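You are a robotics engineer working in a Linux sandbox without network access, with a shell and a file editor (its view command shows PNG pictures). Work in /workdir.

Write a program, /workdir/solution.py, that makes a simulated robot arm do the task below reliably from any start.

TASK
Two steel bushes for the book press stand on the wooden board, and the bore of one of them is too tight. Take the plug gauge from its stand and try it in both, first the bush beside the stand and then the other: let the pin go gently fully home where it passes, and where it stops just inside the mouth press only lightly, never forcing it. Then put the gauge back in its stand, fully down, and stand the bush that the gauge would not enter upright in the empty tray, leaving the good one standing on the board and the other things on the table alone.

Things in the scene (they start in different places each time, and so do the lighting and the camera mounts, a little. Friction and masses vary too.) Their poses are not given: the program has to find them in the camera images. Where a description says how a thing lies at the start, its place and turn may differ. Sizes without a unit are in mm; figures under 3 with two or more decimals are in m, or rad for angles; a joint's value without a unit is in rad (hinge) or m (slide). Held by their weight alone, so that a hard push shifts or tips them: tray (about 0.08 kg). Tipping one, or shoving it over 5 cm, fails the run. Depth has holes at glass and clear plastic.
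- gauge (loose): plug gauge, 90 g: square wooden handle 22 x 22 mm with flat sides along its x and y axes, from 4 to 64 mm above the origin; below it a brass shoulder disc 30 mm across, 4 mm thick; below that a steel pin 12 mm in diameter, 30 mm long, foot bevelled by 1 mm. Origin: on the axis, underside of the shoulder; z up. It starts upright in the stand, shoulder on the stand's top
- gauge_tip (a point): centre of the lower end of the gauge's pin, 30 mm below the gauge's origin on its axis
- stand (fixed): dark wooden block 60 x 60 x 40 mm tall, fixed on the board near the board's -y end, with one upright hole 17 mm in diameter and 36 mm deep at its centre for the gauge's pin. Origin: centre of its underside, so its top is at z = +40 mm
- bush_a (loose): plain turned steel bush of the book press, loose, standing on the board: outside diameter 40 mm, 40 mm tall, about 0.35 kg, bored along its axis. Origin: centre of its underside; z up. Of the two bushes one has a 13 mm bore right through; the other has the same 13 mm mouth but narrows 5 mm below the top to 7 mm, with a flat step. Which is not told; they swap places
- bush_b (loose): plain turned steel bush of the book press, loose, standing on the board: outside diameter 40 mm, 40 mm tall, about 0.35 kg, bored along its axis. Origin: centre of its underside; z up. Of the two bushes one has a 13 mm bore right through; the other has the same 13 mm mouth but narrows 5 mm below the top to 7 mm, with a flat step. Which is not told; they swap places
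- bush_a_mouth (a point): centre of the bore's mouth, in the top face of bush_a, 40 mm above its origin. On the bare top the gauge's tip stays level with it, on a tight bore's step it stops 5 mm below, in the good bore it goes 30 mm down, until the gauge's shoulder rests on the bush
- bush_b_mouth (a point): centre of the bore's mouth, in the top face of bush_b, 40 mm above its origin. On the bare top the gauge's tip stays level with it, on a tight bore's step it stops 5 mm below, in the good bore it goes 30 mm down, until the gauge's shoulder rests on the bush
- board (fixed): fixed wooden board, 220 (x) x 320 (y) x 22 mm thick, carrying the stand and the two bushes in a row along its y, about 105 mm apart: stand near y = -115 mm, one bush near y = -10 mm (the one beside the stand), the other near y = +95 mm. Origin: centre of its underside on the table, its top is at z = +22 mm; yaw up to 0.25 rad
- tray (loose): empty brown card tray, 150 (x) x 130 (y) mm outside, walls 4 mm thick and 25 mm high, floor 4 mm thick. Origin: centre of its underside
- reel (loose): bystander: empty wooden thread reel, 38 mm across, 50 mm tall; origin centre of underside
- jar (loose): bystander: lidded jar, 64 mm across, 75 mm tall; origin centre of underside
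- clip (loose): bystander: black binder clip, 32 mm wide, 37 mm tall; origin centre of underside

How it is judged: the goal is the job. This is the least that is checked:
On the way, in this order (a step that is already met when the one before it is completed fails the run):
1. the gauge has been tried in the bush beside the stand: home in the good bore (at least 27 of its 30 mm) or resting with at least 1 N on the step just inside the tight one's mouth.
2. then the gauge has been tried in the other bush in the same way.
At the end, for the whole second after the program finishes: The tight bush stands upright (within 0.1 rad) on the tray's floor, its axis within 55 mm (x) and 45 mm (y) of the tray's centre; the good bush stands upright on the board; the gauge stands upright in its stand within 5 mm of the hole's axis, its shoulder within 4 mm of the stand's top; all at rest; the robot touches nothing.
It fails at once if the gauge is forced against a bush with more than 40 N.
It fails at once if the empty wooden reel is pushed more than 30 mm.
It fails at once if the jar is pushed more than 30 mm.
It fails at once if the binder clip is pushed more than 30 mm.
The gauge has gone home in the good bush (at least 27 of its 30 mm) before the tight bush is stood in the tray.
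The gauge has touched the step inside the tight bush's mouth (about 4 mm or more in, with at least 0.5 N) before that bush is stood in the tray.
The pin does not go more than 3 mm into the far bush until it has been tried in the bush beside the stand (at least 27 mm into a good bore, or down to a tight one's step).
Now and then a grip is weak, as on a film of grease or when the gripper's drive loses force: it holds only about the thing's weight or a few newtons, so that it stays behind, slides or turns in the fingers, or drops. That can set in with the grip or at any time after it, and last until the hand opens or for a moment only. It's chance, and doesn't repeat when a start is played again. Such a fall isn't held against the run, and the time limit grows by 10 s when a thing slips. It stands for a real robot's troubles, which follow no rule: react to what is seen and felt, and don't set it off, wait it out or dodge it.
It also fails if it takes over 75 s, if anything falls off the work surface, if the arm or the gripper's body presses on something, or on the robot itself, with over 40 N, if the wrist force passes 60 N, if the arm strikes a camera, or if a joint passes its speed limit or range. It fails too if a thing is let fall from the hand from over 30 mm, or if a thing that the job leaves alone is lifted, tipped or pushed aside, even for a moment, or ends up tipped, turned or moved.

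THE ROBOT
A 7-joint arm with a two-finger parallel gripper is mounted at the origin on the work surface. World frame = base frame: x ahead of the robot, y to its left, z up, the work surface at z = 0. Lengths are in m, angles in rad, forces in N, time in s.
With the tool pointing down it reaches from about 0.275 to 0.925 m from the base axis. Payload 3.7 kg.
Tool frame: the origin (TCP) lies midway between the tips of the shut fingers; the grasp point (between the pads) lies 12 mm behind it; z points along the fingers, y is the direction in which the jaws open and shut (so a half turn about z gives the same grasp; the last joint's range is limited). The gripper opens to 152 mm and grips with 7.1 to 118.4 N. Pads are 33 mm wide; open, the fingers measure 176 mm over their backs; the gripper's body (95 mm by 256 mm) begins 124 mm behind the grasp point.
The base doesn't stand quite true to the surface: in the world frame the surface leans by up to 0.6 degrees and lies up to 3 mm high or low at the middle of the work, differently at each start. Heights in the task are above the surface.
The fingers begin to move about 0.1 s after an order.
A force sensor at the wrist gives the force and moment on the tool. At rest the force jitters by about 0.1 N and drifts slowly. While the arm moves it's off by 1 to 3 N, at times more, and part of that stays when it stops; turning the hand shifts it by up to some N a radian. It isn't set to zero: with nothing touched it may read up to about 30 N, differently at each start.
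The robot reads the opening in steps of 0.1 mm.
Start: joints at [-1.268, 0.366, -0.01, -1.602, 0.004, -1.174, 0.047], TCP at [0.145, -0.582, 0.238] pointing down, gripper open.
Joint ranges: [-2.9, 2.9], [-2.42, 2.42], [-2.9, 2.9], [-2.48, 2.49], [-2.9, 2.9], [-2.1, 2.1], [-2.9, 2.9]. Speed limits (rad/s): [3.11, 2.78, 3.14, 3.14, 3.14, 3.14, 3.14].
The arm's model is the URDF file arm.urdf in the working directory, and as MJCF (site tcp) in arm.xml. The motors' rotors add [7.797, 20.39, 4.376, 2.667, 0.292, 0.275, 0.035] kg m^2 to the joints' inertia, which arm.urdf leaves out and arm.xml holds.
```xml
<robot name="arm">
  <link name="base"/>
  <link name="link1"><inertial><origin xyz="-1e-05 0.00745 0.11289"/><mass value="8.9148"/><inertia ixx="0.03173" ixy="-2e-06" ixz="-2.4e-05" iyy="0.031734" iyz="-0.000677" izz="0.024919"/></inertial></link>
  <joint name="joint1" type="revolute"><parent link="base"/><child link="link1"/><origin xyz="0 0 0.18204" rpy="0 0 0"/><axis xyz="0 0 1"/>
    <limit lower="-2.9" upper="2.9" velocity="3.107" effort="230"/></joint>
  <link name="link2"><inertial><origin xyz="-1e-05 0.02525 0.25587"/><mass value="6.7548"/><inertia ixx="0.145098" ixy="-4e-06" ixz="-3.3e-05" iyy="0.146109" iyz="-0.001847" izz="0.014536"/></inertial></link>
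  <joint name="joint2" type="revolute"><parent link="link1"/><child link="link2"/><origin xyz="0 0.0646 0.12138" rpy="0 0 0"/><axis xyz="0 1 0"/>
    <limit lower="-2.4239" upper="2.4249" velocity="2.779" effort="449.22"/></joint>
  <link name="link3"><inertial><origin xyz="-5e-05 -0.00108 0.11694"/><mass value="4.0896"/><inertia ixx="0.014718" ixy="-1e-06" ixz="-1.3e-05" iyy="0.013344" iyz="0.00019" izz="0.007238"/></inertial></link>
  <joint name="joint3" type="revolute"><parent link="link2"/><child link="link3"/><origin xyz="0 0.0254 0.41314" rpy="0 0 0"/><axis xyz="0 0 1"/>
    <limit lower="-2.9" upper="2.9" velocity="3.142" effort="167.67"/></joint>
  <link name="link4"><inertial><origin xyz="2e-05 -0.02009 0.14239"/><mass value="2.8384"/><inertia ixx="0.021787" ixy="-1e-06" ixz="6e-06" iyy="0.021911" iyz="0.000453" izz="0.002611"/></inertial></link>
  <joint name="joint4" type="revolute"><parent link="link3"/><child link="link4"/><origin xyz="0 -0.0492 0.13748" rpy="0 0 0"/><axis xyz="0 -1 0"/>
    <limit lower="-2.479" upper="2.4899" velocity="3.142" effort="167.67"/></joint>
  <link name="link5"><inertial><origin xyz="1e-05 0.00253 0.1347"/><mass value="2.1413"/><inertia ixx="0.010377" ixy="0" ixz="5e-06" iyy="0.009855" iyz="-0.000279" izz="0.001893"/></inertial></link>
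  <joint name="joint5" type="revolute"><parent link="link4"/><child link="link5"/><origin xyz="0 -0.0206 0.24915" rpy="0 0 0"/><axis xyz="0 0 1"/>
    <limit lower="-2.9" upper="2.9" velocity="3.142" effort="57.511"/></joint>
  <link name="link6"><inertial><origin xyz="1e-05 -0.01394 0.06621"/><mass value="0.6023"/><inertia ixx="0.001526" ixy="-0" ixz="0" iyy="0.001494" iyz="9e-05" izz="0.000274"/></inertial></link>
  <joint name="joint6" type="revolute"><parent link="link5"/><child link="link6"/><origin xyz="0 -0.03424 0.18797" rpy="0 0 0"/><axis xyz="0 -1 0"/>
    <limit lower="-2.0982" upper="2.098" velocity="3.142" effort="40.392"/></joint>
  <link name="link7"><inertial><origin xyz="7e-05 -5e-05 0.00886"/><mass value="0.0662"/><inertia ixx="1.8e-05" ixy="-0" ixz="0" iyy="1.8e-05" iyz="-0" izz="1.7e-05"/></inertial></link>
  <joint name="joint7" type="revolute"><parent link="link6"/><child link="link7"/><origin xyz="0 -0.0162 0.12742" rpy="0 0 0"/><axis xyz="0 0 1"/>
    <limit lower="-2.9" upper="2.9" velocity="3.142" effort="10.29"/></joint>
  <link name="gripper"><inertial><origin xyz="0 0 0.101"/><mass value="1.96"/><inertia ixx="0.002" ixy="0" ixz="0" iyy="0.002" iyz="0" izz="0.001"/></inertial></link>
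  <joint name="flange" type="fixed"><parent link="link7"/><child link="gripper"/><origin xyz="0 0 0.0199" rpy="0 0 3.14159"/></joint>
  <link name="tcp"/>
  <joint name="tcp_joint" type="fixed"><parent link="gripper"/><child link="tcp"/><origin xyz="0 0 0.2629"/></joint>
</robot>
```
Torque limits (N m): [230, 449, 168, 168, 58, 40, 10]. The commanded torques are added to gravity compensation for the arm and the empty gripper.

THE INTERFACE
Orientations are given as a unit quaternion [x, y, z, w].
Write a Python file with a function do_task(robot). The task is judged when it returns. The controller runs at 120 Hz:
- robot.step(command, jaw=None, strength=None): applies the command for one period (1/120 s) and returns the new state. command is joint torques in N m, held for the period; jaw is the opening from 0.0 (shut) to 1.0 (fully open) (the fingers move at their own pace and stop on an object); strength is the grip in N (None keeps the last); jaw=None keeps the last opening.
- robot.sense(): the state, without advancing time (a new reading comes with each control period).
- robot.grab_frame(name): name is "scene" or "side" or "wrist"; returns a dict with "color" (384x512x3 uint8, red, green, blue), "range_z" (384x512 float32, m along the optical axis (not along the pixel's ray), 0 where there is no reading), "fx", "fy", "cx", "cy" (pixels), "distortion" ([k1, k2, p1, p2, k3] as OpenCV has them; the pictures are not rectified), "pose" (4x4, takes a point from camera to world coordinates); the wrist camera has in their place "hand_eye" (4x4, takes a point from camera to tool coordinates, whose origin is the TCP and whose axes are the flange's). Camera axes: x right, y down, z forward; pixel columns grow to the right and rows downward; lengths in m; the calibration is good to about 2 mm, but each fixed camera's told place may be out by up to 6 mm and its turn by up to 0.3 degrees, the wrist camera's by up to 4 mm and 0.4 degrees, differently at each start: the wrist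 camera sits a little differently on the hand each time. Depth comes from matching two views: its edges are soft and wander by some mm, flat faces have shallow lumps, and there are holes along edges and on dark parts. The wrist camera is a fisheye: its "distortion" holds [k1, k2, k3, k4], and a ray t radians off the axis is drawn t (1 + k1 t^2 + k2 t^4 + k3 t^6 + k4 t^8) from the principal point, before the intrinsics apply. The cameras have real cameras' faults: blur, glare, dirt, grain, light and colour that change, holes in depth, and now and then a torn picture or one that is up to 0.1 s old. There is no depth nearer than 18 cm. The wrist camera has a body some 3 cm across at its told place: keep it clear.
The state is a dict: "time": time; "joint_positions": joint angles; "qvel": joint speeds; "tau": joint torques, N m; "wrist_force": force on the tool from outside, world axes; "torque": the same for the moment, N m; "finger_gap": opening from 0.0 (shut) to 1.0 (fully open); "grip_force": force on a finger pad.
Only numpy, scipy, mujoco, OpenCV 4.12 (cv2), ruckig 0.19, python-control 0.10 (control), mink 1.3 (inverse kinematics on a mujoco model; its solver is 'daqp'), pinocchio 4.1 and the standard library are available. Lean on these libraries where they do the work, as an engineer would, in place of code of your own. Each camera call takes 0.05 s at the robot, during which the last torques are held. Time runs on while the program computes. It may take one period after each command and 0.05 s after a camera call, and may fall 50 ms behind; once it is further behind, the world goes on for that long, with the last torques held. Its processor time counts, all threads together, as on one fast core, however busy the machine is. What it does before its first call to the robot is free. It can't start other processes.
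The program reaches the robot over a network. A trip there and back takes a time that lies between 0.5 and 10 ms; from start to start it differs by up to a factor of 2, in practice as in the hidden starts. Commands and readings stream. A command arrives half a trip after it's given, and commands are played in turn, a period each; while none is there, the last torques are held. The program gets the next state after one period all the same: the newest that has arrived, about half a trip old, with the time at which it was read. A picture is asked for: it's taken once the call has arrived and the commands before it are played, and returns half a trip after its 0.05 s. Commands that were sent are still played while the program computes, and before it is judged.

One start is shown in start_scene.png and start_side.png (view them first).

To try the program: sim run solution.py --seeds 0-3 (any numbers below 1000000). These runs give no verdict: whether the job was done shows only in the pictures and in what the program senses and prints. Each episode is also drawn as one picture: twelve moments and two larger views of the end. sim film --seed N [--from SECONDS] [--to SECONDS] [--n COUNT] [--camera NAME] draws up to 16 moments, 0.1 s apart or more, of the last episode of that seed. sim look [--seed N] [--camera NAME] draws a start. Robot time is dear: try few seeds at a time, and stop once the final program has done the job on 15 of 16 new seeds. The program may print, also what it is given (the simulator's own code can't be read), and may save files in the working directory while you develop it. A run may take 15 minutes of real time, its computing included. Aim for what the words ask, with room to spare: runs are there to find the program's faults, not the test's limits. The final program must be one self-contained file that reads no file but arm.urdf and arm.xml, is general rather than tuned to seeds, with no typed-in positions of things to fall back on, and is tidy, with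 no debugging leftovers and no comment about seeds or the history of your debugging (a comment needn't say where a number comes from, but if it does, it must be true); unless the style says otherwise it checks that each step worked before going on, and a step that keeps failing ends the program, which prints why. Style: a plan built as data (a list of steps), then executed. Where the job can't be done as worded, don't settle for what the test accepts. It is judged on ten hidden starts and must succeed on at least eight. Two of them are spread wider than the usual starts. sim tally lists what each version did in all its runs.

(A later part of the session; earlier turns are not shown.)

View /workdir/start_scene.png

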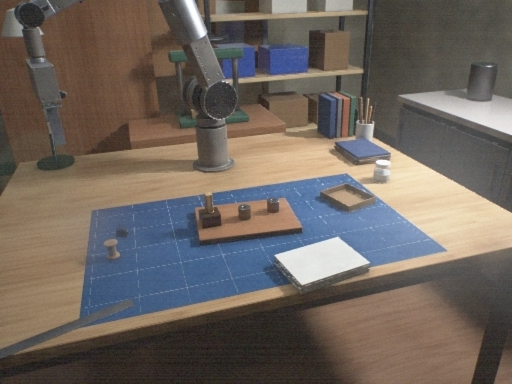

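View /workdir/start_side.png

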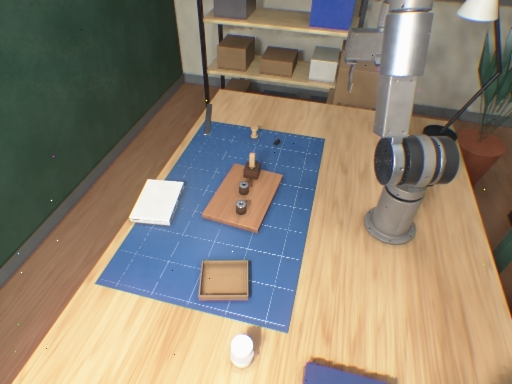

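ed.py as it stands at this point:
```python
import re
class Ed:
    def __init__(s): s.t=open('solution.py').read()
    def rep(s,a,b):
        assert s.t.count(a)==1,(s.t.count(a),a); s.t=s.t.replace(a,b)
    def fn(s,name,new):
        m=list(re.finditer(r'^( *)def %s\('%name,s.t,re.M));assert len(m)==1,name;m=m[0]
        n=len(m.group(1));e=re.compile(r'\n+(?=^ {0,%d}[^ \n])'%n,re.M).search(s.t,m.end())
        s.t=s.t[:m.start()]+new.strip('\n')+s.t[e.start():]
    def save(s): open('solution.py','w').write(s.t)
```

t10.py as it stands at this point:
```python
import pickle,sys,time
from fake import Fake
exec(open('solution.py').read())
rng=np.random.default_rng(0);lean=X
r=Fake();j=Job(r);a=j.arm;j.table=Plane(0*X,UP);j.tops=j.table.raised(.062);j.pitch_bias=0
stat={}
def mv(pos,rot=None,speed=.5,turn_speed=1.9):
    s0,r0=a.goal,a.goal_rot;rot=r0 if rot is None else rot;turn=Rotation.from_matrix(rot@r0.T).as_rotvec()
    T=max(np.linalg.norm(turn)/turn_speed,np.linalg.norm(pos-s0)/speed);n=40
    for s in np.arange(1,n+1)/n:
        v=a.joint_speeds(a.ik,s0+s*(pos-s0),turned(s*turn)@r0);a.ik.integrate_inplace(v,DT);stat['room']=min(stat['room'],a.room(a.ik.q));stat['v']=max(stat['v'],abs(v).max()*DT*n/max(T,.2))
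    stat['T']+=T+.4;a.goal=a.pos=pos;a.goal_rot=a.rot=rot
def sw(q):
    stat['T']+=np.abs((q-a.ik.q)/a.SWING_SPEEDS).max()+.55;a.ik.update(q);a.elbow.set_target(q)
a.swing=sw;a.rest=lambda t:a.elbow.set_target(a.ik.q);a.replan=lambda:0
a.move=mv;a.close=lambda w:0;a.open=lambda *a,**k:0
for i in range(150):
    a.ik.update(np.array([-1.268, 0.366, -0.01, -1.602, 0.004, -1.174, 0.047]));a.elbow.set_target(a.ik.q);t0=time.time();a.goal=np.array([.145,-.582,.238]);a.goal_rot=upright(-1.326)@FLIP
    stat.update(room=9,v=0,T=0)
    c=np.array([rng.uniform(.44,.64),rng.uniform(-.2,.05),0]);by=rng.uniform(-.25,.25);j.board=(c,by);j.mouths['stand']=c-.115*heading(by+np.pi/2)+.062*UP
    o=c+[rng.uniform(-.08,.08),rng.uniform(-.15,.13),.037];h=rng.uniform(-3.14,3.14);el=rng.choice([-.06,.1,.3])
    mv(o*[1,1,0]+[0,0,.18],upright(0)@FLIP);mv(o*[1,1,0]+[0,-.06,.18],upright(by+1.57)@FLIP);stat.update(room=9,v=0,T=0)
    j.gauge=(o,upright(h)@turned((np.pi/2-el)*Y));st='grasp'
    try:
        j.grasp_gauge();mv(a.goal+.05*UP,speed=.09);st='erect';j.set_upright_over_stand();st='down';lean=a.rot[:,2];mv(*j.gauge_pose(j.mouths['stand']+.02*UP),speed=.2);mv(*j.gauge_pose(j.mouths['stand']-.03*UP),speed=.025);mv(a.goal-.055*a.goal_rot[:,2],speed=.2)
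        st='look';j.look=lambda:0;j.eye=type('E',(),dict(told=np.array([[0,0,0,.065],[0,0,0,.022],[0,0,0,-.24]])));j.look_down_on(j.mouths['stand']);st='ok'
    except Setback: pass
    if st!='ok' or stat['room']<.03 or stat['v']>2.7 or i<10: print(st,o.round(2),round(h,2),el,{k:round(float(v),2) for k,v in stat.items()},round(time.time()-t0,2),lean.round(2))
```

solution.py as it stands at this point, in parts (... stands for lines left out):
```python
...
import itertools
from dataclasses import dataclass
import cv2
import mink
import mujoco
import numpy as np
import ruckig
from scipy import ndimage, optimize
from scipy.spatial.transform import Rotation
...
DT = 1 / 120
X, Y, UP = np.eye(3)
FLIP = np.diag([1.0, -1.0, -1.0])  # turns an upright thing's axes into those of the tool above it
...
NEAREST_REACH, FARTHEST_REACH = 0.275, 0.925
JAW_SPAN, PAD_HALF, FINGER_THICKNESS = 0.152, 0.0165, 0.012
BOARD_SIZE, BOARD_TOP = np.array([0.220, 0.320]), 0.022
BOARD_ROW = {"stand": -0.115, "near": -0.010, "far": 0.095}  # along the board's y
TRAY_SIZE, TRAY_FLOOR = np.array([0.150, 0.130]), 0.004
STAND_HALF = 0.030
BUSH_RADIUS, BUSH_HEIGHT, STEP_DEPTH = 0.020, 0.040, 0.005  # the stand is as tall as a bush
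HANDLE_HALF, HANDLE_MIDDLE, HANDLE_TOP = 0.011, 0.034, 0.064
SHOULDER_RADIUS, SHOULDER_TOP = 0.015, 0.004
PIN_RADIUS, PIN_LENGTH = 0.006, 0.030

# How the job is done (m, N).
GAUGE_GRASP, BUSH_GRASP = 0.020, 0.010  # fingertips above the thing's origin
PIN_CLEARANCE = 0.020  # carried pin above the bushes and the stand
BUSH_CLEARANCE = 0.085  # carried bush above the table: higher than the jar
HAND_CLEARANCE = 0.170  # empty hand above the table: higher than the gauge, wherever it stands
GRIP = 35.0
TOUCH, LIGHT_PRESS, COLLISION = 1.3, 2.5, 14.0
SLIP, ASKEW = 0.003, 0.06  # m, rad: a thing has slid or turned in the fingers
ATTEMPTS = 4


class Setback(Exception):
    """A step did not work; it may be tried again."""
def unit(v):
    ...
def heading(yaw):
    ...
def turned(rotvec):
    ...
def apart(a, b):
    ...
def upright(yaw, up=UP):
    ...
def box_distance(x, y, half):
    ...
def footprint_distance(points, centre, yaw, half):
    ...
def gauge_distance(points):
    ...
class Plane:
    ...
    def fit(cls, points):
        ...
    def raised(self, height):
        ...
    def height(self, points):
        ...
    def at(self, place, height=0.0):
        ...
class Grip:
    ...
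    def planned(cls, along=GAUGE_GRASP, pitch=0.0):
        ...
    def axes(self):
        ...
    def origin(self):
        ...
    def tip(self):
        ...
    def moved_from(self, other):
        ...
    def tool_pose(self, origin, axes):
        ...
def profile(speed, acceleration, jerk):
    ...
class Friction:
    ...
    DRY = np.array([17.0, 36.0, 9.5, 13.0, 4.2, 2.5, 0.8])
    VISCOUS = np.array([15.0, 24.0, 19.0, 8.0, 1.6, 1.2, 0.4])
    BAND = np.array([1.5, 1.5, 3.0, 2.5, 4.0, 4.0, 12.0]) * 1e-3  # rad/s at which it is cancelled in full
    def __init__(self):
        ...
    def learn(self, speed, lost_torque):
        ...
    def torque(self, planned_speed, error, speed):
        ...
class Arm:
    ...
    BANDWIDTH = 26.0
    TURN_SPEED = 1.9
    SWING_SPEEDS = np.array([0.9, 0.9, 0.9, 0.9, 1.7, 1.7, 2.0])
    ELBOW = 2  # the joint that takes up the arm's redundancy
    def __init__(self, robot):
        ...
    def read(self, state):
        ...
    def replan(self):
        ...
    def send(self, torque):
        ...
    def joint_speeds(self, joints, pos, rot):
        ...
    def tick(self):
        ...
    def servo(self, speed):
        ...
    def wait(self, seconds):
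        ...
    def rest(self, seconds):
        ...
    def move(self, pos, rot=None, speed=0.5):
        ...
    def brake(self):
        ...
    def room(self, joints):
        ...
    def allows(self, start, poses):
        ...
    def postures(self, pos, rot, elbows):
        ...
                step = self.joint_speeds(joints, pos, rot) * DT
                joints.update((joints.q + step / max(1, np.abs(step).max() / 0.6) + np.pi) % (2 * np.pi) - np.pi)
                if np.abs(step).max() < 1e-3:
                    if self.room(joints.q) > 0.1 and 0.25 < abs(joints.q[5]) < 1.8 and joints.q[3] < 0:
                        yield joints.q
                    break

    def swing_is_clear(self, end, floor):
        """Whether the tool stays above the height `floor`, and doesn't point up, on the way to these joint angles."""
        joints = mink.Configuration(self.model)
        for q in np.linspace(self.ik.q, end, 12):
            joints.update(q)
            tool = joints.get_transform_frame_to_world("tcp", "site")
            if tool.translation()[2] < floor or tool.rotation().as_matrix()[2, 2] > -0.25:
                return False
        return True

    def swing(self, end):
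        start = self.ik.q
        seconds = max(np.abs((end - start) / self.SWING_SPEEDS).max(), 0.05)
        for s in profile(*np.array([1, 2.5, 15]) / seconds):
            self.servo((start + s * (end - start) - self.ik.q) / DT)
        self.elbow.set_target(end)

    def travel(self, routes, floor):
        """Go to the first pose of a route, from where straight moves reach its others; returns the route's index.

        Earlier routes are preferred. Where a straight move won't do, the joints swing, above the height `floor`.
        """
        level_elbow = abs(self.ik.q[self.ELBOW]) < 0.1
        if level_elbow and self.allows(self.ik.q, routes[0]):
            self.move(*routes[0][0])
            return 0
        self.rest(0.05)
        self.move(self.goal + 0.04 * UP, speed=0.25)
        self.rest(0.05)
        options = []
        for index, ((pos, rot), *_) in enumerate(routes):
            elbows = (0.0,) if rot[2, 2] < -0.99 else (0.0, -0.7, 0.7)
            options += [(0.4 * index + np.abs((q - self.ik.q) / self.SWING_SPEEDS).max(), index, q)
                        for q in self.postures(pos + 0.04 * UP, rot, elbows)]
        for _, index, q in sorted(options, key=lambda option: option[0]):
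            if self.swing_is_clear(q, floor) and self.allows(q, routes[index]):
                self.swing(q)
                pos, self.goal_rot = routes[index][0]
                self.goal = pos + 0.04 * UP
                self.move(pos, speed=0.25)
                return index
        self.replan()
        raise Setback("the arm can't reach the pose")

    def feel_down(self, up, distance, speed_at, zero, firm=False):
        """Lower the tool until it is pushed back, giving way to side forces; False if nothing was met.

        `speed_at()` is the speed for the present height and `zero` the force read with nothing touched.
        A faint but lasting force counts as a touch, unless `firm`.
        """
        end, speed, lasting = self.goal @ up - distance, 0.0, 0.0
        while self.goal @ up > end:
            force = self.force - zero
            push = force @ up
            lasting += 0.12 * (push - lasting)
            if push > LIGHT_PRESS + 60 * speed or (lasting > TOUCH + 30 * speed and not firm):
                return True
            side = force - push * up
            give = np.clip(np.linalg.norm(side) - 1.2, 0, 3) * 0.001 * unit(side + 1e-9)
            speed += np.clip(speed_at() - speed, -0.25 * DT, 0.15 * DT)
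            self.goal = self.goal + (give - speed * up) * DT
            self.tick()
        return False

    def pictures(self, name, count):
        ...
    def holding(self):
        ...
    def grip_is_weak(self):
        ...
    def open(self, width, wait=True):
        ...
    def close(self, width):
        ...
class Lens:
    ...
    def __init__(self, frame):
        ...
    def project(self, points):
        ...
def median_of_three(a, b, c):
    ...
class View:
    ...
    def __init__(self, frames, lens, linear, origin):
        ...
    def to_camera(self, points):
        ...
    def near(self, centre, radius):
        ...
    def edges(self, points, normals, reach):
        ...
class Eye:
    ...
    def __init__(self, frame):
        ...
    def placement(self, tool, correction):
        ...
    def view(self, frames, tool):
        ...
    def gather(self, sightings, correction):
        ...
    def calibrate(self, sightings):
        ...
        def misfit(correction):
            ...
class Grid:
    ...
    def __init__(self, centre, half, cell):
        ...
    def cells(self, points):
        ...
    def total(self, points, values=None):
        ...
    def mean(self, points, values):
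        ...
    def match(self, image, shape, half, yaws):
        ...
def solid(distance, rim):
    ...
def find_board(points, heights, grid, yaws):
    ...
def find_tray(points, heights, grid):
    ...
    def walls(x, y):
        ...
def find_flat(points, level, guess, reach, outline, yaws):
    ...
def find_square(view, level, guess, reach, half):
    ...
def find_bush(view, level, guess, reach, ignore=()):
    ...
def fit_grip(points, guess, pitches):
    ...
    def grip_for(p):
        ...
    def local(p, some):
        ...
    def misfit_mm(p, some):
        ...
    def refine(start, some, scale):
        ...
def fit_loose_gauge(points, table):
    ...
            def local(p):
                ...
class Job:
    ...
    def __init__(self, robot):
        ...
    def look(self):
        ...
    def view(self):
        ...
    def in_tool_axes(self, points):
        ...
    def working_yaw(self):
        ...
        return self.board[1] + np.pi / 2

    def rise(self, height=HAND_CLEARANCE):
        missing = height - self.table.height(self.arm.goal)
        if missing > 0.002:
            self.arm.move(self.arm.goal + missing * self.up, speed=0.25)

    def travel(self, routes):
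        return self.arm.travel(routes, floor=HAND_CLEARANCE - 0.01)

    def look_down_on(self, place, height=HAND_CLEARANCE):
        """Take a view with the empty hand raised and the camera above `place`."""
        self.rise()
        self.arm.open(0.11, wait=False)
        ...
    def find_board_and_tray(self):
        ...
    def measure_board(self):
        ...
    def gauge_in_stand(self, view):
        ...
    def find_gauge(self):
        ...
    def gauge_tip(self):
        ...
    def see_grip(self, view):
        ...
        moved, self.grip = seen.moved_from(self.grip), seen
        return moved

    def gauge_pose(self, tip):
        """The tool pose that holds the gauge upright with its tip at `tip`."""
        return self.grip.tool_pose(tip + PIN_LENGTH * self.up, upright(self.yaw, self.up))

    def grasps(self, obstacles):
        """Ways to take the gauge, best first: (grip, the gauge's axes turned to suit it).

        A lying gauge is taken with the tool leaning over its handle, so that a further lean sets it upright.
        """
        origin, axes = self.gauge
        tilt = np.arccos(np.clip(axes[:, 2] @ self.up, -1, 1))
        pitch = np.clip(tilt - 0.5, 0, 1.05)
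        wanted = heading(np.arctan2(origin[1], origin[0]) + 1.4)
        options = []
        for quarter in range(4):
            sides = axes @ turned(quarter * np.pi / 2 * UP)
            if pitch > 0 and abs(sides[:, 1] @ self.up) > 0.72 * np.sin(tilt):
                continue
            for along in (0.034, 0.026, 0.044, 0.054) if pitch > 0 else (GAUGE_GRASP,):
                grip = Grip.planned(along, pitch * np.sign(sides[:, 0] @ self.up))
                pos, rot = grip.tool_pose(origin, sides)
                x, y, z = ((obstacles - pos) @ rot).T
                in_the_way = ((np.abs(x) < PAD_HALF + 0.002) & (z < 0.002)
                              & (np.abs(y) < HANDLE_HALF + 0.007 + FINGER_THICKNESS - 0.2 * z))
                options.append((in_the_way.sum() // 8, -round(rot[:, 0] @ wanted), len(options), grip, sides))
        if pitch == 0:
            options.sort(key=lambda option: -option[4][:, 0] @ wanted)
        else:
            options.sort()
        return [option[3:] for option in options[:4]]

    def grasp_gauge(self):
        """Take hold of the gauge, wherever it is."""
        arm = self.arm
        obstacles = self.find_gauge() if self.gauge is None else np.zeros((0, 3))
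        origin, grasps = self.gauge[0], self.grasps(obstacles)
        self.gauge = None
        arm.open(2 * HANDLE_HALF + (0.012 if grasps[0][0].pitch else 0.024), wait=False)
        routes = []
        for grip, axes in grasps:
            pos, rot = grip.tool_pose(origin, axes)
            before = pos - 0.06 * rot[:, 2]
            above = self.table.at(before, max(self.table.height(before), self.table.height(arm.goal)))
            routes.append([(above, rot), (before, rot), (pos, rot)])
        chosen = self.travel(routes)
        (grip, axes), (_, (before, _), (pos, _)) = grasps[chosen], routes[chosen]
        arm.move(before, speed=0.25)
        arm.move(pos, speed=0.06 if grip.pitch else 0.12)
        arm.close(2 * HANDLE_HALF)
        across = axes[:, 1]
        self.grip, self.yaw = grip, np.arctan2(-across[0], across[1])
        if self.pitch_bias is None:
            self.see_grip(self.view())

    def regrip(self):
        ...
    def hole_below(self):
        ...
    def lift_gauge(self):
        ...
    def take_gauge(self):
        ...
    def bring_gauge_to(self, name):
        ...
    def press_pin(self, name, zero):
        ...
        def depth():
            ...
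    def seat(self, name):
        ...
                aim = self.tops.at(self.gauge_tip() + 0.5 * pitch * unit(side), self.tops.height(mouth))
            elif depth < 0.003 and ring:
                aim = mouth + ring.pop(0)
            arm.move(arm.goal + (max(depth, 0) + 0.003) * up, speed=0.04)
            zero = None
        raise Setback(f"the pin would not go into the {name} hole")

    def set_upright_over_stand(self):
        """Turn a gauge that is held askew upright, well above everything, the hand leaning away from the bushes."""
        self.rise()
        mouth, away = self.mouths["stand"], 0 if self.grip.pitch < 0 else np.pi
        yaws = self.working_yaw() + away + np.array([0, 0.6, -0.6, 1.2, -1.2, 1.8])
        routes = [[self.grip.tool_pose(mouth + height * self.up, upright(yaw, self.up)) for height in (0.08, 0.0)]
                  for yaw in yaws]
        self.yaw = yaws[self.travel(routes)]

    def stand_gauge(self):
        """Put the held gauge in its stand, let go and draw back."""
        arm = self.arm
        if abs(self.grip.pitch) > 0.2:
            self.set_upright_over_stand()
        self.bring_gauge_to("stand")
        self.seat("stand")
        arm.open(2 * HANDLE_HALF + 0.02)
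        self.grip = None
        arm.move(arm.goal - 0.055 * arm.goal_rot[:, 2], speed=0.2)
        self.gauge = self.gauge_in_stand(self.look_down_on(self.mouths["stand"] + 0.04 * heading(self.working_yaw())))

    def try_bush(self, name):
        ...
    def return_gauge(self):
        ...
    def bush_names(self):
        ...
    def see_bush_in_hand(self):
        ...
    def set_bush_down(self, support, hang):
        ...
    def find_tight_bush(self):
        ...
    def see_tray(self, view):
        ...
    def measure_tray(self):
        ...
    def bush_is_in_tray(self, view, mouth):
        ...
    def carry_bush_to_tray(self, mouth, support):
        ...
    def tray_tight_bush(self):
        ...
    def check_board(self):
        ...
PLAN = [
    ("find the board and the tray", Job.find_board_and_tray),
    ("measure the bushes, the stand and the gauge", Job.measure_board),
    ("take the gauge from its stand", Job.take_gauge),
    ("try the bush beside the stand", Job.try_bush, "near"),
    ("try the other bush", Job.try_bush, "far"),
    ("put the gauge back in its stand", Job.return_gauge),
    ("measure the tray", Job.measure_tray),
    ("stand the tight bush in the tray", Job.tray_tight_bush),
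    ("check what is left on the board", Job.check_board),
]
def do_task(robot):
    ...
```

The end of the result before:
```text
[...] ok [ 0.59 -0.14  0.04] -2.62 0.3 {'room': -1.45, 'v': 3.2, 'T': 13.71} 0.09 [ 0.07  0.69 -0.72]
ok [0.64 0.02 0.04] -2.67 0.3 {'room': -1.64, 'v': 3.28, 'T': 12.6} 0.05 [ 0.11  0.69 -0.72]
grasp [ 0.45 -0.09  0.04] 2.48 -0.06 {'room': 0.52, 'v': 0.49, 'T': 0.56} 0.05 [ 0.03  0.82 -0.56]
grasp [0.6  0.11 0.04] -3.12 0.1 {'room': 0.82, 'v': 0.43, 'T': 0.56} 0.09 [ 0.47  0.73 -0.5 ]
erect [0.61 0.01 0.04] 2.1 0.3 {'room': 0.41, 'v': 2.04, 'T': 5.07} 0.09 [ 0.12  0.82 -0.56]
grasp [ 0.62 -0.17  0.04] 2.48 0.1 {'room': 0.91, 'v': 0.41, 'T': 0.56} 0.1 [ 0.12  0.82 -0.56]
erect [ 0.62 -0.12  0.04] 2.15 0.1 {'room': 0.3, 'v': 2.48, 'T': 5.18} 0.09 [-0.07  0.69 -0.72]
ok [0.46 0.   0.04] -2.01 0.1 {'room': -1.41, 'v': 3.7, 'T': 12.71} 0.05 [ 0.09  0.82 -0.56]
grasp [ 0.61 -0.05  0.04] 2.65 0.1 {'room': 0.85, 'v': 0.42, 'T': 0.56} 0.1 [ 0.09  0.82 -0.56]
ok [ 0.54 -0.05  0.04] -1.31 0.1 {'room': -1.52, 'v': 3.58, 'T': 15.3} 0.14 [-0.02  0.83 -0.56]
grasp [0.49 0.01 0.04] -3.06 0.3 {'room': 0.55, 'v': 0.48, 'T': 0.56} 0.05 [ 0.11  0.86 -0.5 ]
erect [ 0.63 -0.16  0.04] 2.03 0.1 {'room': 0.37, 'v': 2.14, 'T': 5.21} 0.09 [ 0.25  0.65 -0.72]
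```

```bash
cd /workdir; python - <<'E'
from ed import *
e=Ed()
e.fn('set_upright_over_stand','''
    def set_upright_over_stand(self):
        """Turn a gauge that is held askew upright, well above everything, leaning the hand any way the arm allows."""
        self.rise()
        mouth, yaws = self.mouths["stand"], np.arange(10) * np.pi / 5
        routes = []
        for yaw in yaws:
            above, home = (self.grip.tool_pose(mouth + h * self.up, upright(yaw, self.up)) for h in (0.08, 0.0))
            drawn_back = home[0] - 0.055 * home[1][:, 2]
            routes.append([above, home, (drawn_back, home[1]), (self.table.at(drawn_back, HAND_CLEARANCE), home[1])])
        self.yaw = yaws[self.travel(routes, np.zeros(len(routes)))]
''')
e.fn('postures','''
    def postures(self, pos, rot):
        """Joint angles that give a tool pose, for several places of the elbow."""
        for elbow in (0.0,) if rot[2, 2] < -0.99 else (0.0, -0.8, 0.8):
            wrist = pos - 0.4 * rot[:, 2]
            seed = np.array([np.arctan2(wrist[1], wrist[0]) - 0.7 * elbow, 0.4, elbow, -1.9, 0.0, -0.8, 0.0])
            joints = mink.Configuration(self.model, seed)
            tool_x = joints.get_transform_frame_to_world("tcp", "site").rotation().as_matrix().T @ rot[:, 0]
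            joints.update(np.append(seed[:6], np.arctan2(tool_x[1], tool_x[0])))
            self.elbow.set_target(seed)
            for _ in range(25):
                step = self.joint_speeds(joints, pos, rot) * DT
                joints.update((joints.q + step / max(1, np.abs(step).max() / 0.4) + np.pi) % (2 * np.pi) - np.pi)
                if np.abs(step).max() < 1e-3:
                    if self.room(joints.q) > 0.08 and 0.15 < abs(joints.q[5]) < 1.8 and joints.q[3] < 0:
                        yield joints.q
                    break
''')
t=e.t
a=t.index('    def travel(self, routes, floor)');b=t.index('    def feel_down')
e.t=t[:a]+'''    def travel(self, routes, costs, floor):
        """Go to the first pose of a route, from where straight moves reach its others; returns the route's index.

        Where a straight move to the first route won't do, the joints swing, above the height `floor`, to the
        route whose time and cost (s) add up to the least.
        """
        if abs(self.ik.q[self.ELBOW]) < 0.1 and self.allows(self.ik.q, routes[0]):
            self.move(*routes[0][0])
            return 0
        self.move(self.goal + 0.04 * UP, speed=0.25)
        self.rest(0.05)
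        options = [(costs[index] + np.abs((q - self.ik.q) / self.SWING_SPEEDS).max(), index, q)
                   for index, ((pos, rot), *_) in enumerate(routes) for q in self.postures(pos + 0.04 * UP, rot)]
        for _, index, q in sorted(options, key=lambda option: option[0]):
            if self.swing_is_clear(q, floor) and self.allows(q, routes[index]):
                self.swing(q)
                pos, self.goal_rot = routes[index][0]
                self.goal = pos + 0.04 * UP
                self.move(pos, speed=0.25)
                return index
        self.replan()
        raise Setback("the arm can't reach the pose")

'''+t[b:]
e.rep('''    def travel(self, routes):
        return self.arm.travel(routes, floor''','''    def travel(self, routes, costs=(0,)):
        return self.arm.travel(routes, costs, floor''')
e.fn('grasps','''
    def grasps(self, obstacles):
        """Ways to take the gauge, best first: (cost, grip, the gauge's axes turned to suit the grip).

        A lying gauge is taken with the tool leaning over its handle, so that a further lean sets it upright.
        """
        origin, axes = self.gauge
        tilt = np.arccos(np.clip(axes[:, 2] @ self.up, -1, 1))
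        quarters = [axes @ turned(n * np.pi / 2 * UP) for n in range(4)]
        if tilt < 0.4:
            wanted = heading(np.arctan2(origin[1], origin[0]) + 1.4)
            return sorted(((1 - sides[:, 0] @ wanted, Grip.planned(), sides) for sides in quarters),
                          key=lambda option: option[0])
        options = []
        for sides in sorted(quarters, key=lambda sides: abs(sides[:, 1] @ self.up))[:2]:
            for lean in (0.5, 0.2):
                pitch = min(tilt - lean, 1.35) * np.sign(sides[:, 0] @ self.up)
                grips = [Grip.planned(along, pitch) for along in (0.036, 0.046, 0.028, 0.054)]
                costs = [self.in_the_way(obstacles, *grip.tool_pose(origin, sides)) // 8 for grip in grips]
                options.append((min(costs) + abs(pitch), grips[np.argmin(costs)], sides))
        return sorted(options, key=lambda option: option[0])

    @staticmethod
    def in_the_way(points, pos, rot):
        """How many of the points the fingers, a little wider open than the handle, would meet on the way to a pose."""
        x, y, z = ((points - pos) @ rot).T
        return np.sum((np.abs(x) < PAD_HALF + 0.002) & (z < 0.002)
                      & (np.abs(y) < HANDLE_HALF + 0.007 + FINGER_THICKNESS - 0.2 * z))
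''')
e.rep('if grasps[0][0].pitch else','if grasps[0][1].pitch else')
e.rep('for grip, axes in grasps:','for _, grip, axes in grasps:')
e.rep('''routes.append([(above, rot), (before, rot), (pos, rot)])
        chosen = self.travel(routes)
        (grip, axes), (_, (before, _), (pos, _)) = grasps[chosen], routes[chosen]
''','''routes.append([(above, rot), (before, rot), (pos, rot), (self.table.at(pos, HAND_CLEARANCE), rot)])
        chosen = self.travel(routes, [cost for cost, _, _ in grasps])
        _, grip, axes = grasps[chosen]
        before, pos = routes[chosen][1][0], routes[chosen][2][0]
''')
e.save()
t=open('t10.py').read()
t=t.replace("    stat['T']+=T+.4;","    if stat['room']<0 and 'at' not in stat: stat['at']=np.argmin(a.model.jnt_range[:,1]-abs(a.ik.q));print('   viol',st,speed,a.ik.q.round(2),q0.round(2))\n    stat['T']+=T+.4;").replace("n=40","n=40;q0=a.ik.q").replace("stat.update(room=9,v=0,T=0)\n    c=","stat.clear();st='';stat.update(room=9,v=0,T=0)\n    c=").replace("i<10","i<3")
open('t10.py','w').write(t)
E
python t10.py
```

```text
look [ 0.49 -0.05  0.04] 2.59 0.1 {'room': 0.11, 'v': 0.75, 'T': 14.9} 0.1 [-0.3  -0.91 -0.3 ]
look [ 0.64 -0.21  0.04] 2.24 0.1 {'room': 0.23, 'v': 0.55, 'T': 14.78} 0.1 [-0.3  -0.91 -0.3 ]
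ok [ 0.5  -0.02  0.04] -1.26 0.1 {'room': 0.08, 'v': 1.95, 'T': 16.33} 0.08 [-0.26 -0.78 -0.56]
erect [0.58 0.03 0.04] 2.73 -0.06 {'room': 0.25, 'v': 0.66, 'T': 6.49} 0.08 [-0.22 -0.66 -0.72]
look [ 0.38 -0.09  0.04] -1.26 -0.06 {'room': 0.4, 'v': 2.14, 'T': 13.54} 0.09 [ 0.28  0.86 -0.43]
look [ 0.63 -0.09  0.04] 1.79 -0.06 {'room': 0.56, 'v': 0.45, 'T': 14.16} 0.1 [-0.28 -0.86 -0.43]
look [ 0.71 -0.08  0.04] -2.21 0.1 {'room': 0.42, 'v': 0.4, 'T': 13.49} 0.11 [ 0.67  0.49 -0.56]
look [ 0.56 -0.2   0.04] 1.46 -0.06 {'room': 0.23, 'v': 0.58, 'T': 14.21} 0.1 [-0.73 -0.53 -0.43]
erect [ 0.49 -0.03  0.04] 2.69 0.1 {'room': 0.12, 'v': 0.77, 'T': 6.52} 0.08 [-0.73 -0.53 -0.43]
grasp [ 0.43 -0.02  0.04] 2.93 -0.06 {'room': 0.44, 'v': 0.51, 'T': 0.56} 0.03 [-0.73 -0.53 -0.43]
ok [ 0.47 -0.18  0.04] 1.27 0.3 {'room': 0.14, 'v': 2.87, 'T': 13.74} 0.09 [-0.22  0.66 -0.72]
look [0.6  0.09 0.04] 2.39 0.1 {'room': 0.29, 'v': 1.58, 'T': 12.88} 0.08 [-0.26 -0.78 -0.56]
grasp [ 0.51 -0.21  0.04] 2.39 -0.06 {'room': 0.64, 'v': 0.44, 'T': 0.56} 0.04 [-0.26 -0.78 -0.56]
grasp [ 0.41 -0.07  0.04] 2.58 0.1 {'room': 0.44, 'v': 0.51, 'T': 0.56} 0.03 [ 0.22  0.66 -0.72]
look [ 0.56 -0.28  0.04] 3.03 0.1 {'room': 0.41, 'v': 1.22, 'T': 13.73} 0.1 [ 0.67  0.49 -0.56]
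erect [ 0.59 -0.03  0.04] -2.69 -0.06 {'room': 0.39, 'v': 0.59, 'T': 6.55} 0.09 [-0.22 -0.66 -0.72]
look [ 0.52 -0.15  0.04] 1.42 -0.06 {'room': 0.49, 'v': 0.48, 'T': 14.17} 0.09 [-0.28 -0.86 -0.43]
erect [0.59 0.08 0.04] 2.61 -0.06 {'room': 0.32, 'v': 0.61, 'T': 6.44} 0.08 [-0.28 -0.86 -0.43]
look [ 0.57 -0.13  0.04] 1.82 -0.06 {'room': 0.36, 'v': 0.62, 'T': 14.24} 0.1 [-0.28 -0.86 -0.43]
erect [ 0.51 -0.07  0.04] 3.07 0.1 {'room': 0.19, 'v': 0.73, 'T': 6.83} 0.08 [-0.28 -0.86 -0.43]
look [0.68 0.02 0.04] 0.97 -0.06 {'room': 0.32, 'v': 0.43, 'T': 13.95} 0.1 [-0.28 -0.86 -0.43]
look [ 0.6  -0.24  0.04] 3.1 0.1 {'room': 0.13, 'v': 1.27, 'T': 13.54} 0.1 [ 0.67 -0.49 -0.56]
look [ 0.56 -0.17  0.04] -0.52 0.1 {'room': 0.31, 'v': 2.42, 'T': 12.9} 0.08 [ 0.26  0.78 -0.56]
look [ 0.64 -0.03  0.04] 3.01 0.1 {'room': 0.54, 'v': 0.7, 'T': 13.6} 0.1 [ 0.3  -0.91 -0.3 ]
look [ 0.43 -0.05  0.04] -2.68 0.1 {'room': 0.12, 'v': 0.75, 'T': 13.33} 0.1 [ 0.3   0.91 -0.3 ]
look [0.47 0.02 0.04] 1.16 0.1 {'room': 0.51, 'v': 0.49, 'T': 13.78} 0.09 [-0.26 -0.78 -0.56]
look [ 0.68 -0.18  0.04] 1.23 -0.06 {'room': 0.67, 'v': 0.42, 'T': 13.99} 0.1 [-0.28 -0.86 -0.43]
look [ 0.48 -0.21  0.04] 2.79 0.1 {'room': 0.43, 'v': 1.07, 'T': 13.78} 0.1 [-0.3  -0.91 -0.3 ]
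erect [ 0.6  -0.12  0.04] 0.36 -0.06 {'room': 0.56, 'v': 0.46, 'T': 6.71} 0.08 [-0.3  -0.91 -0.3 ]
grasp [ 0.44 -0.01  0.04] 2.66 0.1 {'room': 0.46, 'v': 0.51, 'T': 0.56} 0.03 [ 0.56  0.41 -0.72]
look [ 0.41 -0.11  0.04] 1.36 0.1 {'room': 0.28, 'v': 0.56, 'T': 14.12} 0.09 [-0.26 -0.78 -0.56]
look [ 0.54 -0.09  0.04] -2.62 0.1 {'room': 0.27, 'v': 1.04, 'T': 13.38} 0.09 [ 0.67  0.49 -0.56]
grasp [ 0.44 -0.17  0.04] 2.79 -0.06 {'room': 0.56, 'v': 0.48, 'T': 0.56} 0.03 [ 0.67  0.49 -0.56]
look [0.61 0.09 0.04] 1.13 -0.06 {'room': 0.47, 'v': 0.43, 'T': 13.83} 0.09 [-0.28 -0.86 -0.43]
look [0.67 0.07 0.04] -2.02 0.1 {'room': 0.54, 'v': 0.47, 'T': 13.46} 0.09 [ 0.67  0.49 -0.56]
look [0.64 0.1  0.04] 2.12 0.1 {'room': 0.59, 'v': 2.05, 'T': 12.55} 0.09 [-0.26 -0.78 -0.56]
look [0.57 0.02 0.04] -1.72 -0.06 {'room': 0.34, 'v': 0.63, 'T': 13.68} 0.1 [ 0.73  0.53 -0.43]
look [0.5  0.01 0.04] -2.45 0.3 {'room': 0.28, 'v': 0.64, 'T': 13.1} 0.09 [ 0.71  0.52 -0.48]
look [ 0.56 -0.08  0.04] -1.91 0.1 {'room': 0.43, 'v': 0.45, 'T': 13.64} 0.09 [ 0.67  0.49 -0.56]
look [ 0.69 -0.05  0.04] -0.15 0.3 {'room': 0.23, 'v': 0.51, 'T': 13.84} 0.1 [ 0.71  0.52 -0.48]
look [0.5  0.13 0.04] 2.48 -0.06 {'room': 0.11, 'v': 1.35, 'T': 12.99} 0.08 [-0.28 -0.86 -0.43]
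look [ 0.5  -0.14  0.04] -2.4 -0.06 {'room': 0.28, 'v': 0.66, 'T': 13.57} 0.09 [ 0.73  0.53 -0.43]
erect [ 0.58 -0.03  0.04] 0.37 -0.06 {'room': 0.59, 'v': 0.47, 'T': 6.74} 0.08 [-0.28 -0.86 -0.43]
look [ 0.53 -0.05  0.04] 0.71 0.1 {'room': 0.18, 'v': 0.48, 'T': 13.49} 0.09 [ 0.67  0.49 -0.56]
look [ 0.64 -0.13  0.04] 2.15 0.1 {'room': 0.34, 'v': 2.62, 'T': 12.81} 0.08 [-0.26 -0.78 -0.56]
erect [0.54 0.02 0.04] -1.99 -0.06 {'room': 0.45, 'v': 0.55, 'T': 6.31} 0.08 [-0.26 -0.78 -0.56]
look [0.65 0.02 0.04] 2.09 -0.06 {'room': 0.46, 'v': 2.27, 'T': 12.69} 0.09 [-0.28 -0.86 -0.43]
look [0.53 0.02 0.04] -1.99 0.1 {'room': 0.42, 'v': 0.57, 'T': 13.04} 0.09 [ 0.3   0.91 -0.3 ]
erect [ 0.42 -0.08  0.04] 1.65 -0.06 {'room': 0.17, 'v': 0.66, 'T': 6.65} 0.07 [ 0.3   0.91 -0.3 ]
look [0.58 0.05 0.04] 2.08 0.1 {'room': 0.41, 'v': 1.74, 'T': 12.67} 0.08 [-0.26 -0.78 -0.56]
look [ 0.48 -0.17  0.04] -1.92 -0.06 {'room': 0.1, 'v': 0.97, 'T': 13.72} 0.09 [ 0.9  -0.   -0.43]
look [ 0.47 -0.2   0.04] -0.17 -0.06 {'room': 0.3, 'v': 0.45, 'T': 14.17} 0.09 [-0.28 -0.86 -0.43]
look [ 0.5  -0.02  0.04] 1.48 0.1 {'room': 0.49, 'v': 0.5, 'T': 13.98} 0.09 [-0.26 -0.78 -0.56]
look [ 0.62 -0.04  0.04] -1.15 0.1 {'room': 0.46, 'v': 2.06, 'T': 13.5} 0.09 [ 0.26  0.78 -0.56]
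look [ 0.54 -0.21  0.04] 1.31 0.1 {'room': 0.57, 'v': 0.46, 'T': 14.01} 0.1 [-0.26 -0.78 -0.56]
look [ 0.46 -0.12  0.04] 1.03 -0.06 {'room': 0.56, 'v': 0.5, 'T': 14.09} 0.09 [-0.28 -0.86 -0.43]
look [ 0.57 -0.05  0.04] 1.58 -0.06 {'room': 0.57, 'v': 0.46, 'T': 14.1} 0.1 [-0.28 -0.86 -0.43]
erect [ 0.59 -0.14  0.04] 0.16 -0.06 {'room': 0.55, 'v': 0.47, 'T': 6.79} 0.09 [-0.28 -0.86 -0.43]
look [ 0.52 -0.26  0.04] 1.77 -0.06 {'room': 0.24, 'v': 0.91, 'T': 14.35} 0.09 [-0.73 -0.53 -0.43]
look [ 0.62 -0.2   0.04] -1.6 -0.06 {'room': 0.14, 'v': 0.88, 'T': 13.69} 0.1 [ 0.9  -0.   -0.43]
erect [ 0.58 -0.01  0.04] -3.05 -0.06 {'room': 0.47, 'v': 1.15, 'T': 6.95} 0.09 [ 0.26  0.78 -0.56]
erect [0.61 0.01 0.04] 2.87 0.1 {'room': 0.25, 'v': 0.61, 'T': 6.55} 0.08 [-0.27 -0.83 -0.48]
look [0.48 0.09 0.04] 1.99 0.1 {'room': 0.3, 'v': 1.73, 'T': 12.56} 0.08 [-0.26 -0.78 -0.56]
grasp [0.44 0.13 0.04] -2.58 -0.06 {'room': 0.45, 'v': 0.51, 'T': 0.56} 0.03 [ 0.22  0.66 -0.72]
look [0.58 0.02 0.04] 0.91 0.1 {'room': 0.46, 'v': 0.44, 'T': 13.69} 0.09 [-0.26 -0.78 -0.56]
grasp [ 0.45 -0.09  0.04] 2.48 -0.06 {'room': 0.52, 'v': 0.49, 'T': 0.56} 0.03 [-0.26 -0.78 -0.56]
look [ 0.53 -0.34  0.04] 0.4 -0.06 {'room': 0.4, 'v': 0.49, 'T': 14.07} 0.09 [-0.73 -0.53 -0.43]
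erect [ 0.56 -0.1   0.04] -2.85 -0.06 {'room': 0.33, 'v': 0.61, 'T': 6.64} 0.09 [-0.73 -0.53 -0.43]
look [0.6  0.11 0.04] -3.12 0.1 {'room': 0.59, 'v': 0.77, 'T': 13.53} 0.1 [ 0.3  -0.91 -0.3 ]
look [ 0.59 -0.15  0.04] -1.96 0.1 {'room': 0.43, 'v': 0.43, 'T': 13.64} 0.09 [ 0.67  0.49 -0.56]
look [0.61 0.01 0.04] 2.1 0.3 {'room': 0.41, 'v': 2.03, 'T': 12.39} 0.08 [ 0.22 -0.66 -0.72]
erect [ 0.62 -0.17  0.04] 2.48 0.1 {'room': 0.37, 'v': 0.58, 'T': 6.46} 0.08 [ 0.22 -0.66 -0.72]
look [ 0.62 -0.12  0.04] 2.15 0.1 {'room': 0.3, 'v': 2.47, 'T': 12.8} 0.08 [-0.26 -0.78 -0.56]
erect [ 0.61 -0.05  0.04] 2.65 0.1 {'room': 0.41, 'v': 0.61, 'T': 6.38} 0.07 [ 0.3   0.91 -0.3 ]
look [ 0.6  -0.07  0.04] 0.42 0.1 {'room': 0.26, 'v': 0.48, 'T': 14.15} 0.1 [-0.3  -0.91 -0.3 ]
look [ 0.63 -0.16  0.04] 2.03 0.1 {'room': 0.37, 'v': 2.13, 'T': 12.81} 0.08 [-0.26 -0.78 -0.56]
look [0.64 0.02 0.04] 1.33 0.3 {'room': 0.55, 'v': 0.46, 'T': 13.58} 0.09 [ 0.22 -0.66 -0.72]
```

```bash
cd /workdir; python - <<'E'
from ed import *
e=Ed()
t=e.t
a=t.index('    def swing_is_clear');b=t.index('    def feel_down')
e.t=t[:a]+'''    def swing_path(self, end, floor):
        """Joint angles, a period apart, on an arc to `end` that keeps the tool above `floor`; None if none does."""
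        start, joints = self.ik.q, mink.Configuration(self.model)
        for arch in (0.0, 0.08, 0.16, 0.25, 0.35):  # rad by which the shoulder leans back half way
            seconds = max(np.abs((end - start) / self.SWING_SPEEDS).max(), 5 * arch, 0.05)
            s = np.array(profile(*np.array([1, 2.5, 15]) / seconds))[:, None]
            path = start + s * (end - start) - arch * np.sin(np.pi * s) * np.eye(7)[1]
            for q in path[::12]:
                joints.update(q)
                if joints.get_transform_frame_to_world("tcp", "site").translation()[2] < floor:
                    break
            else:
                return path
        return None

    def travel(self, routes, costs, floor):
        """Go to the first pose of a route, from where straight moves reach its others; returns the route's index.

        Where a straight move to the first route won't do, the joints swing, above the height `floor`, to the
        route whose time and cost (s) add up to the least.
        """
        if abs(self.ik.q[self.ELBOW]) < 0.1 and self.allows(self.ik.q, routes[0]):
            self.move(*routes[0][0])
            return 0
        self.rest(0.05)
        options = [(costs[index] + np.abs((q - self.ik.q) / self.SWING_SPEEDS).max(), index, q)
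                   for index, route in enumerate(routes) for q in self.postures(*route[0])]
        for _, index, end in sorted(options, key=lambda option: option[0]):
            path = self.swing_path(end, floor) if self.allows(end, routes[index]) else None
            if path is not None:
                for q in path:
                    self.servo((q - self.ik.q) / DT)
                self.elbow.set_target(end)
                self.goal, self.goal_rot = routes[index][0]
                return index
        self.replan()
        raise Setback("the arm can't reach the pose")

'''+t[b:]
e.rep('floor=HAND_CLEARANCE - 0.01','floor=HAND_CLEARANCE - 0.015')
e.rep('''            above, home = (self.grip.tool_pose(mouth + h * self.up, upright(yaw, self.up)) for h in (0.08, 0.0))
            drawn_back = home[0] - 0.055 * home[1][:, 2]
            routes.append([above, home, (drawn_back, home[1]), (self.table.at(drawn_back, HAND_CLEARANCE), home[1])])
''','''            home, rot = self.grip.tool_pose(mouth, upright(yaw, self.up))
            back = home - DRAW_BACK * rot[:, 2]
            above, back_above = (self.table.at(pos, HAND_CLEARANCE) for pos in (home, back))
            routes.append([(pos, rot) for pos in (above, home, back, back_above)])
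''')
e.rep('arm.goal - 0.055 * arm.goal_rot','arm.goal - DRAW_BACK * arm.goal_rot')
e.rep('GRIP = 35.0\n','DRAW_BACK = 0.055  # takes the fingers off the handle\nGRIP = 35.0\n')
e.save()
t=open('t10.py').read()
t=t.replace("a.swing=sw;","""
def sv(v):
    stat['T']+=DT;a.ik.integrate_inplace(v,DT);stat['v']=max(stat['v'],abs(v).max());stat['room']=min(stat['room'],a.room(a.ik.q))
    stat['up']=max(stat.get('up',-1),a.ik.get_transform_frame_to_world('tcp','site').rotation().as_matrix()[2,2])
a.servo=sv;""").replace("or i<3","or i<3 or stat.get('up',-1)>0")
open('t10.py','w').write(t)
E
python t10.py
```

```text
ok [ 0.49 -0.05  0.04] 2.59 0.1 {'room': 0.14, 'v': 2.25, 'T': 11.82, 'up': -0.3} 0.09 [ 0.17 -0.1  -0.98]
ok [ 0.64 -0.21  0.04] 2.24 0.1 {'room': 0.32, 'v': 1.92, 'T': 11.48, 'up': -0.3} 0.1 [ 0.12 -0.16 -0.98]
ok [ 0.5  -0.02  0.04] -1.26 0.1 {'room': 0.43, 'v': 2.0, 'T': 13.95, 'up': -0.56} 0.08 [-0.15  0.46 -0.88]
grasp [ 0.43 -0.02  0.04] 2.93 -0.06 {'room': 9.0, 'v': 0.0, 'T': 0.0} 0.02 [ 0.18 -0.09 -0.98]
ok [ 0.47 -0.18  0.04] 1.27 0.3 {'room': 0.14, 'v': 2.87, 'T': 11.5, 'up': -0.72} 0.09 [-0.14 -0.46 -0.88]
grasp [ 0.51 -0.21  0.04] 2.39 -0.06 {'room': 9.0, 'v': 0.0, 'T': 0.0} 0.03 [ 0.35 -0.33 -0.88]
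grasp [ 0.41 -0.07  0.04] 2.58 0.1 {'room': 9.0, 'v': 0.0, 'T': 0.0} 0.02 [ 0.01  0.48 -0.88]
grasp [ 0.44 -0.01  0.04] 2.66 0.1 {'room': 9.0, 'v': 0.0, 'T': 0.0} 0.02 [-0.29 -0.38 -0.88]
grasp [ 0.44 -0.17  0.04] 2.79 -0.06 {'room': 9.0, 'v': 0.0, 'T': 0.0} 0.02 [ 0.42  0.24 -0.88]
grasp [0.44 0.13 0.04] -2.58 -0.06 {'room': 9.0, 'v': 0.0, 'T': 0.0} 0.02 [ 0.27 -0.4  -0.88]
grasp [ 0.45 -0.09  0.04] 2.48 -0.06 {'room': 9.0, 'v': 0.0, 'T': 0.0} 0.02 [-0.3  -0.38 -0.88]
```

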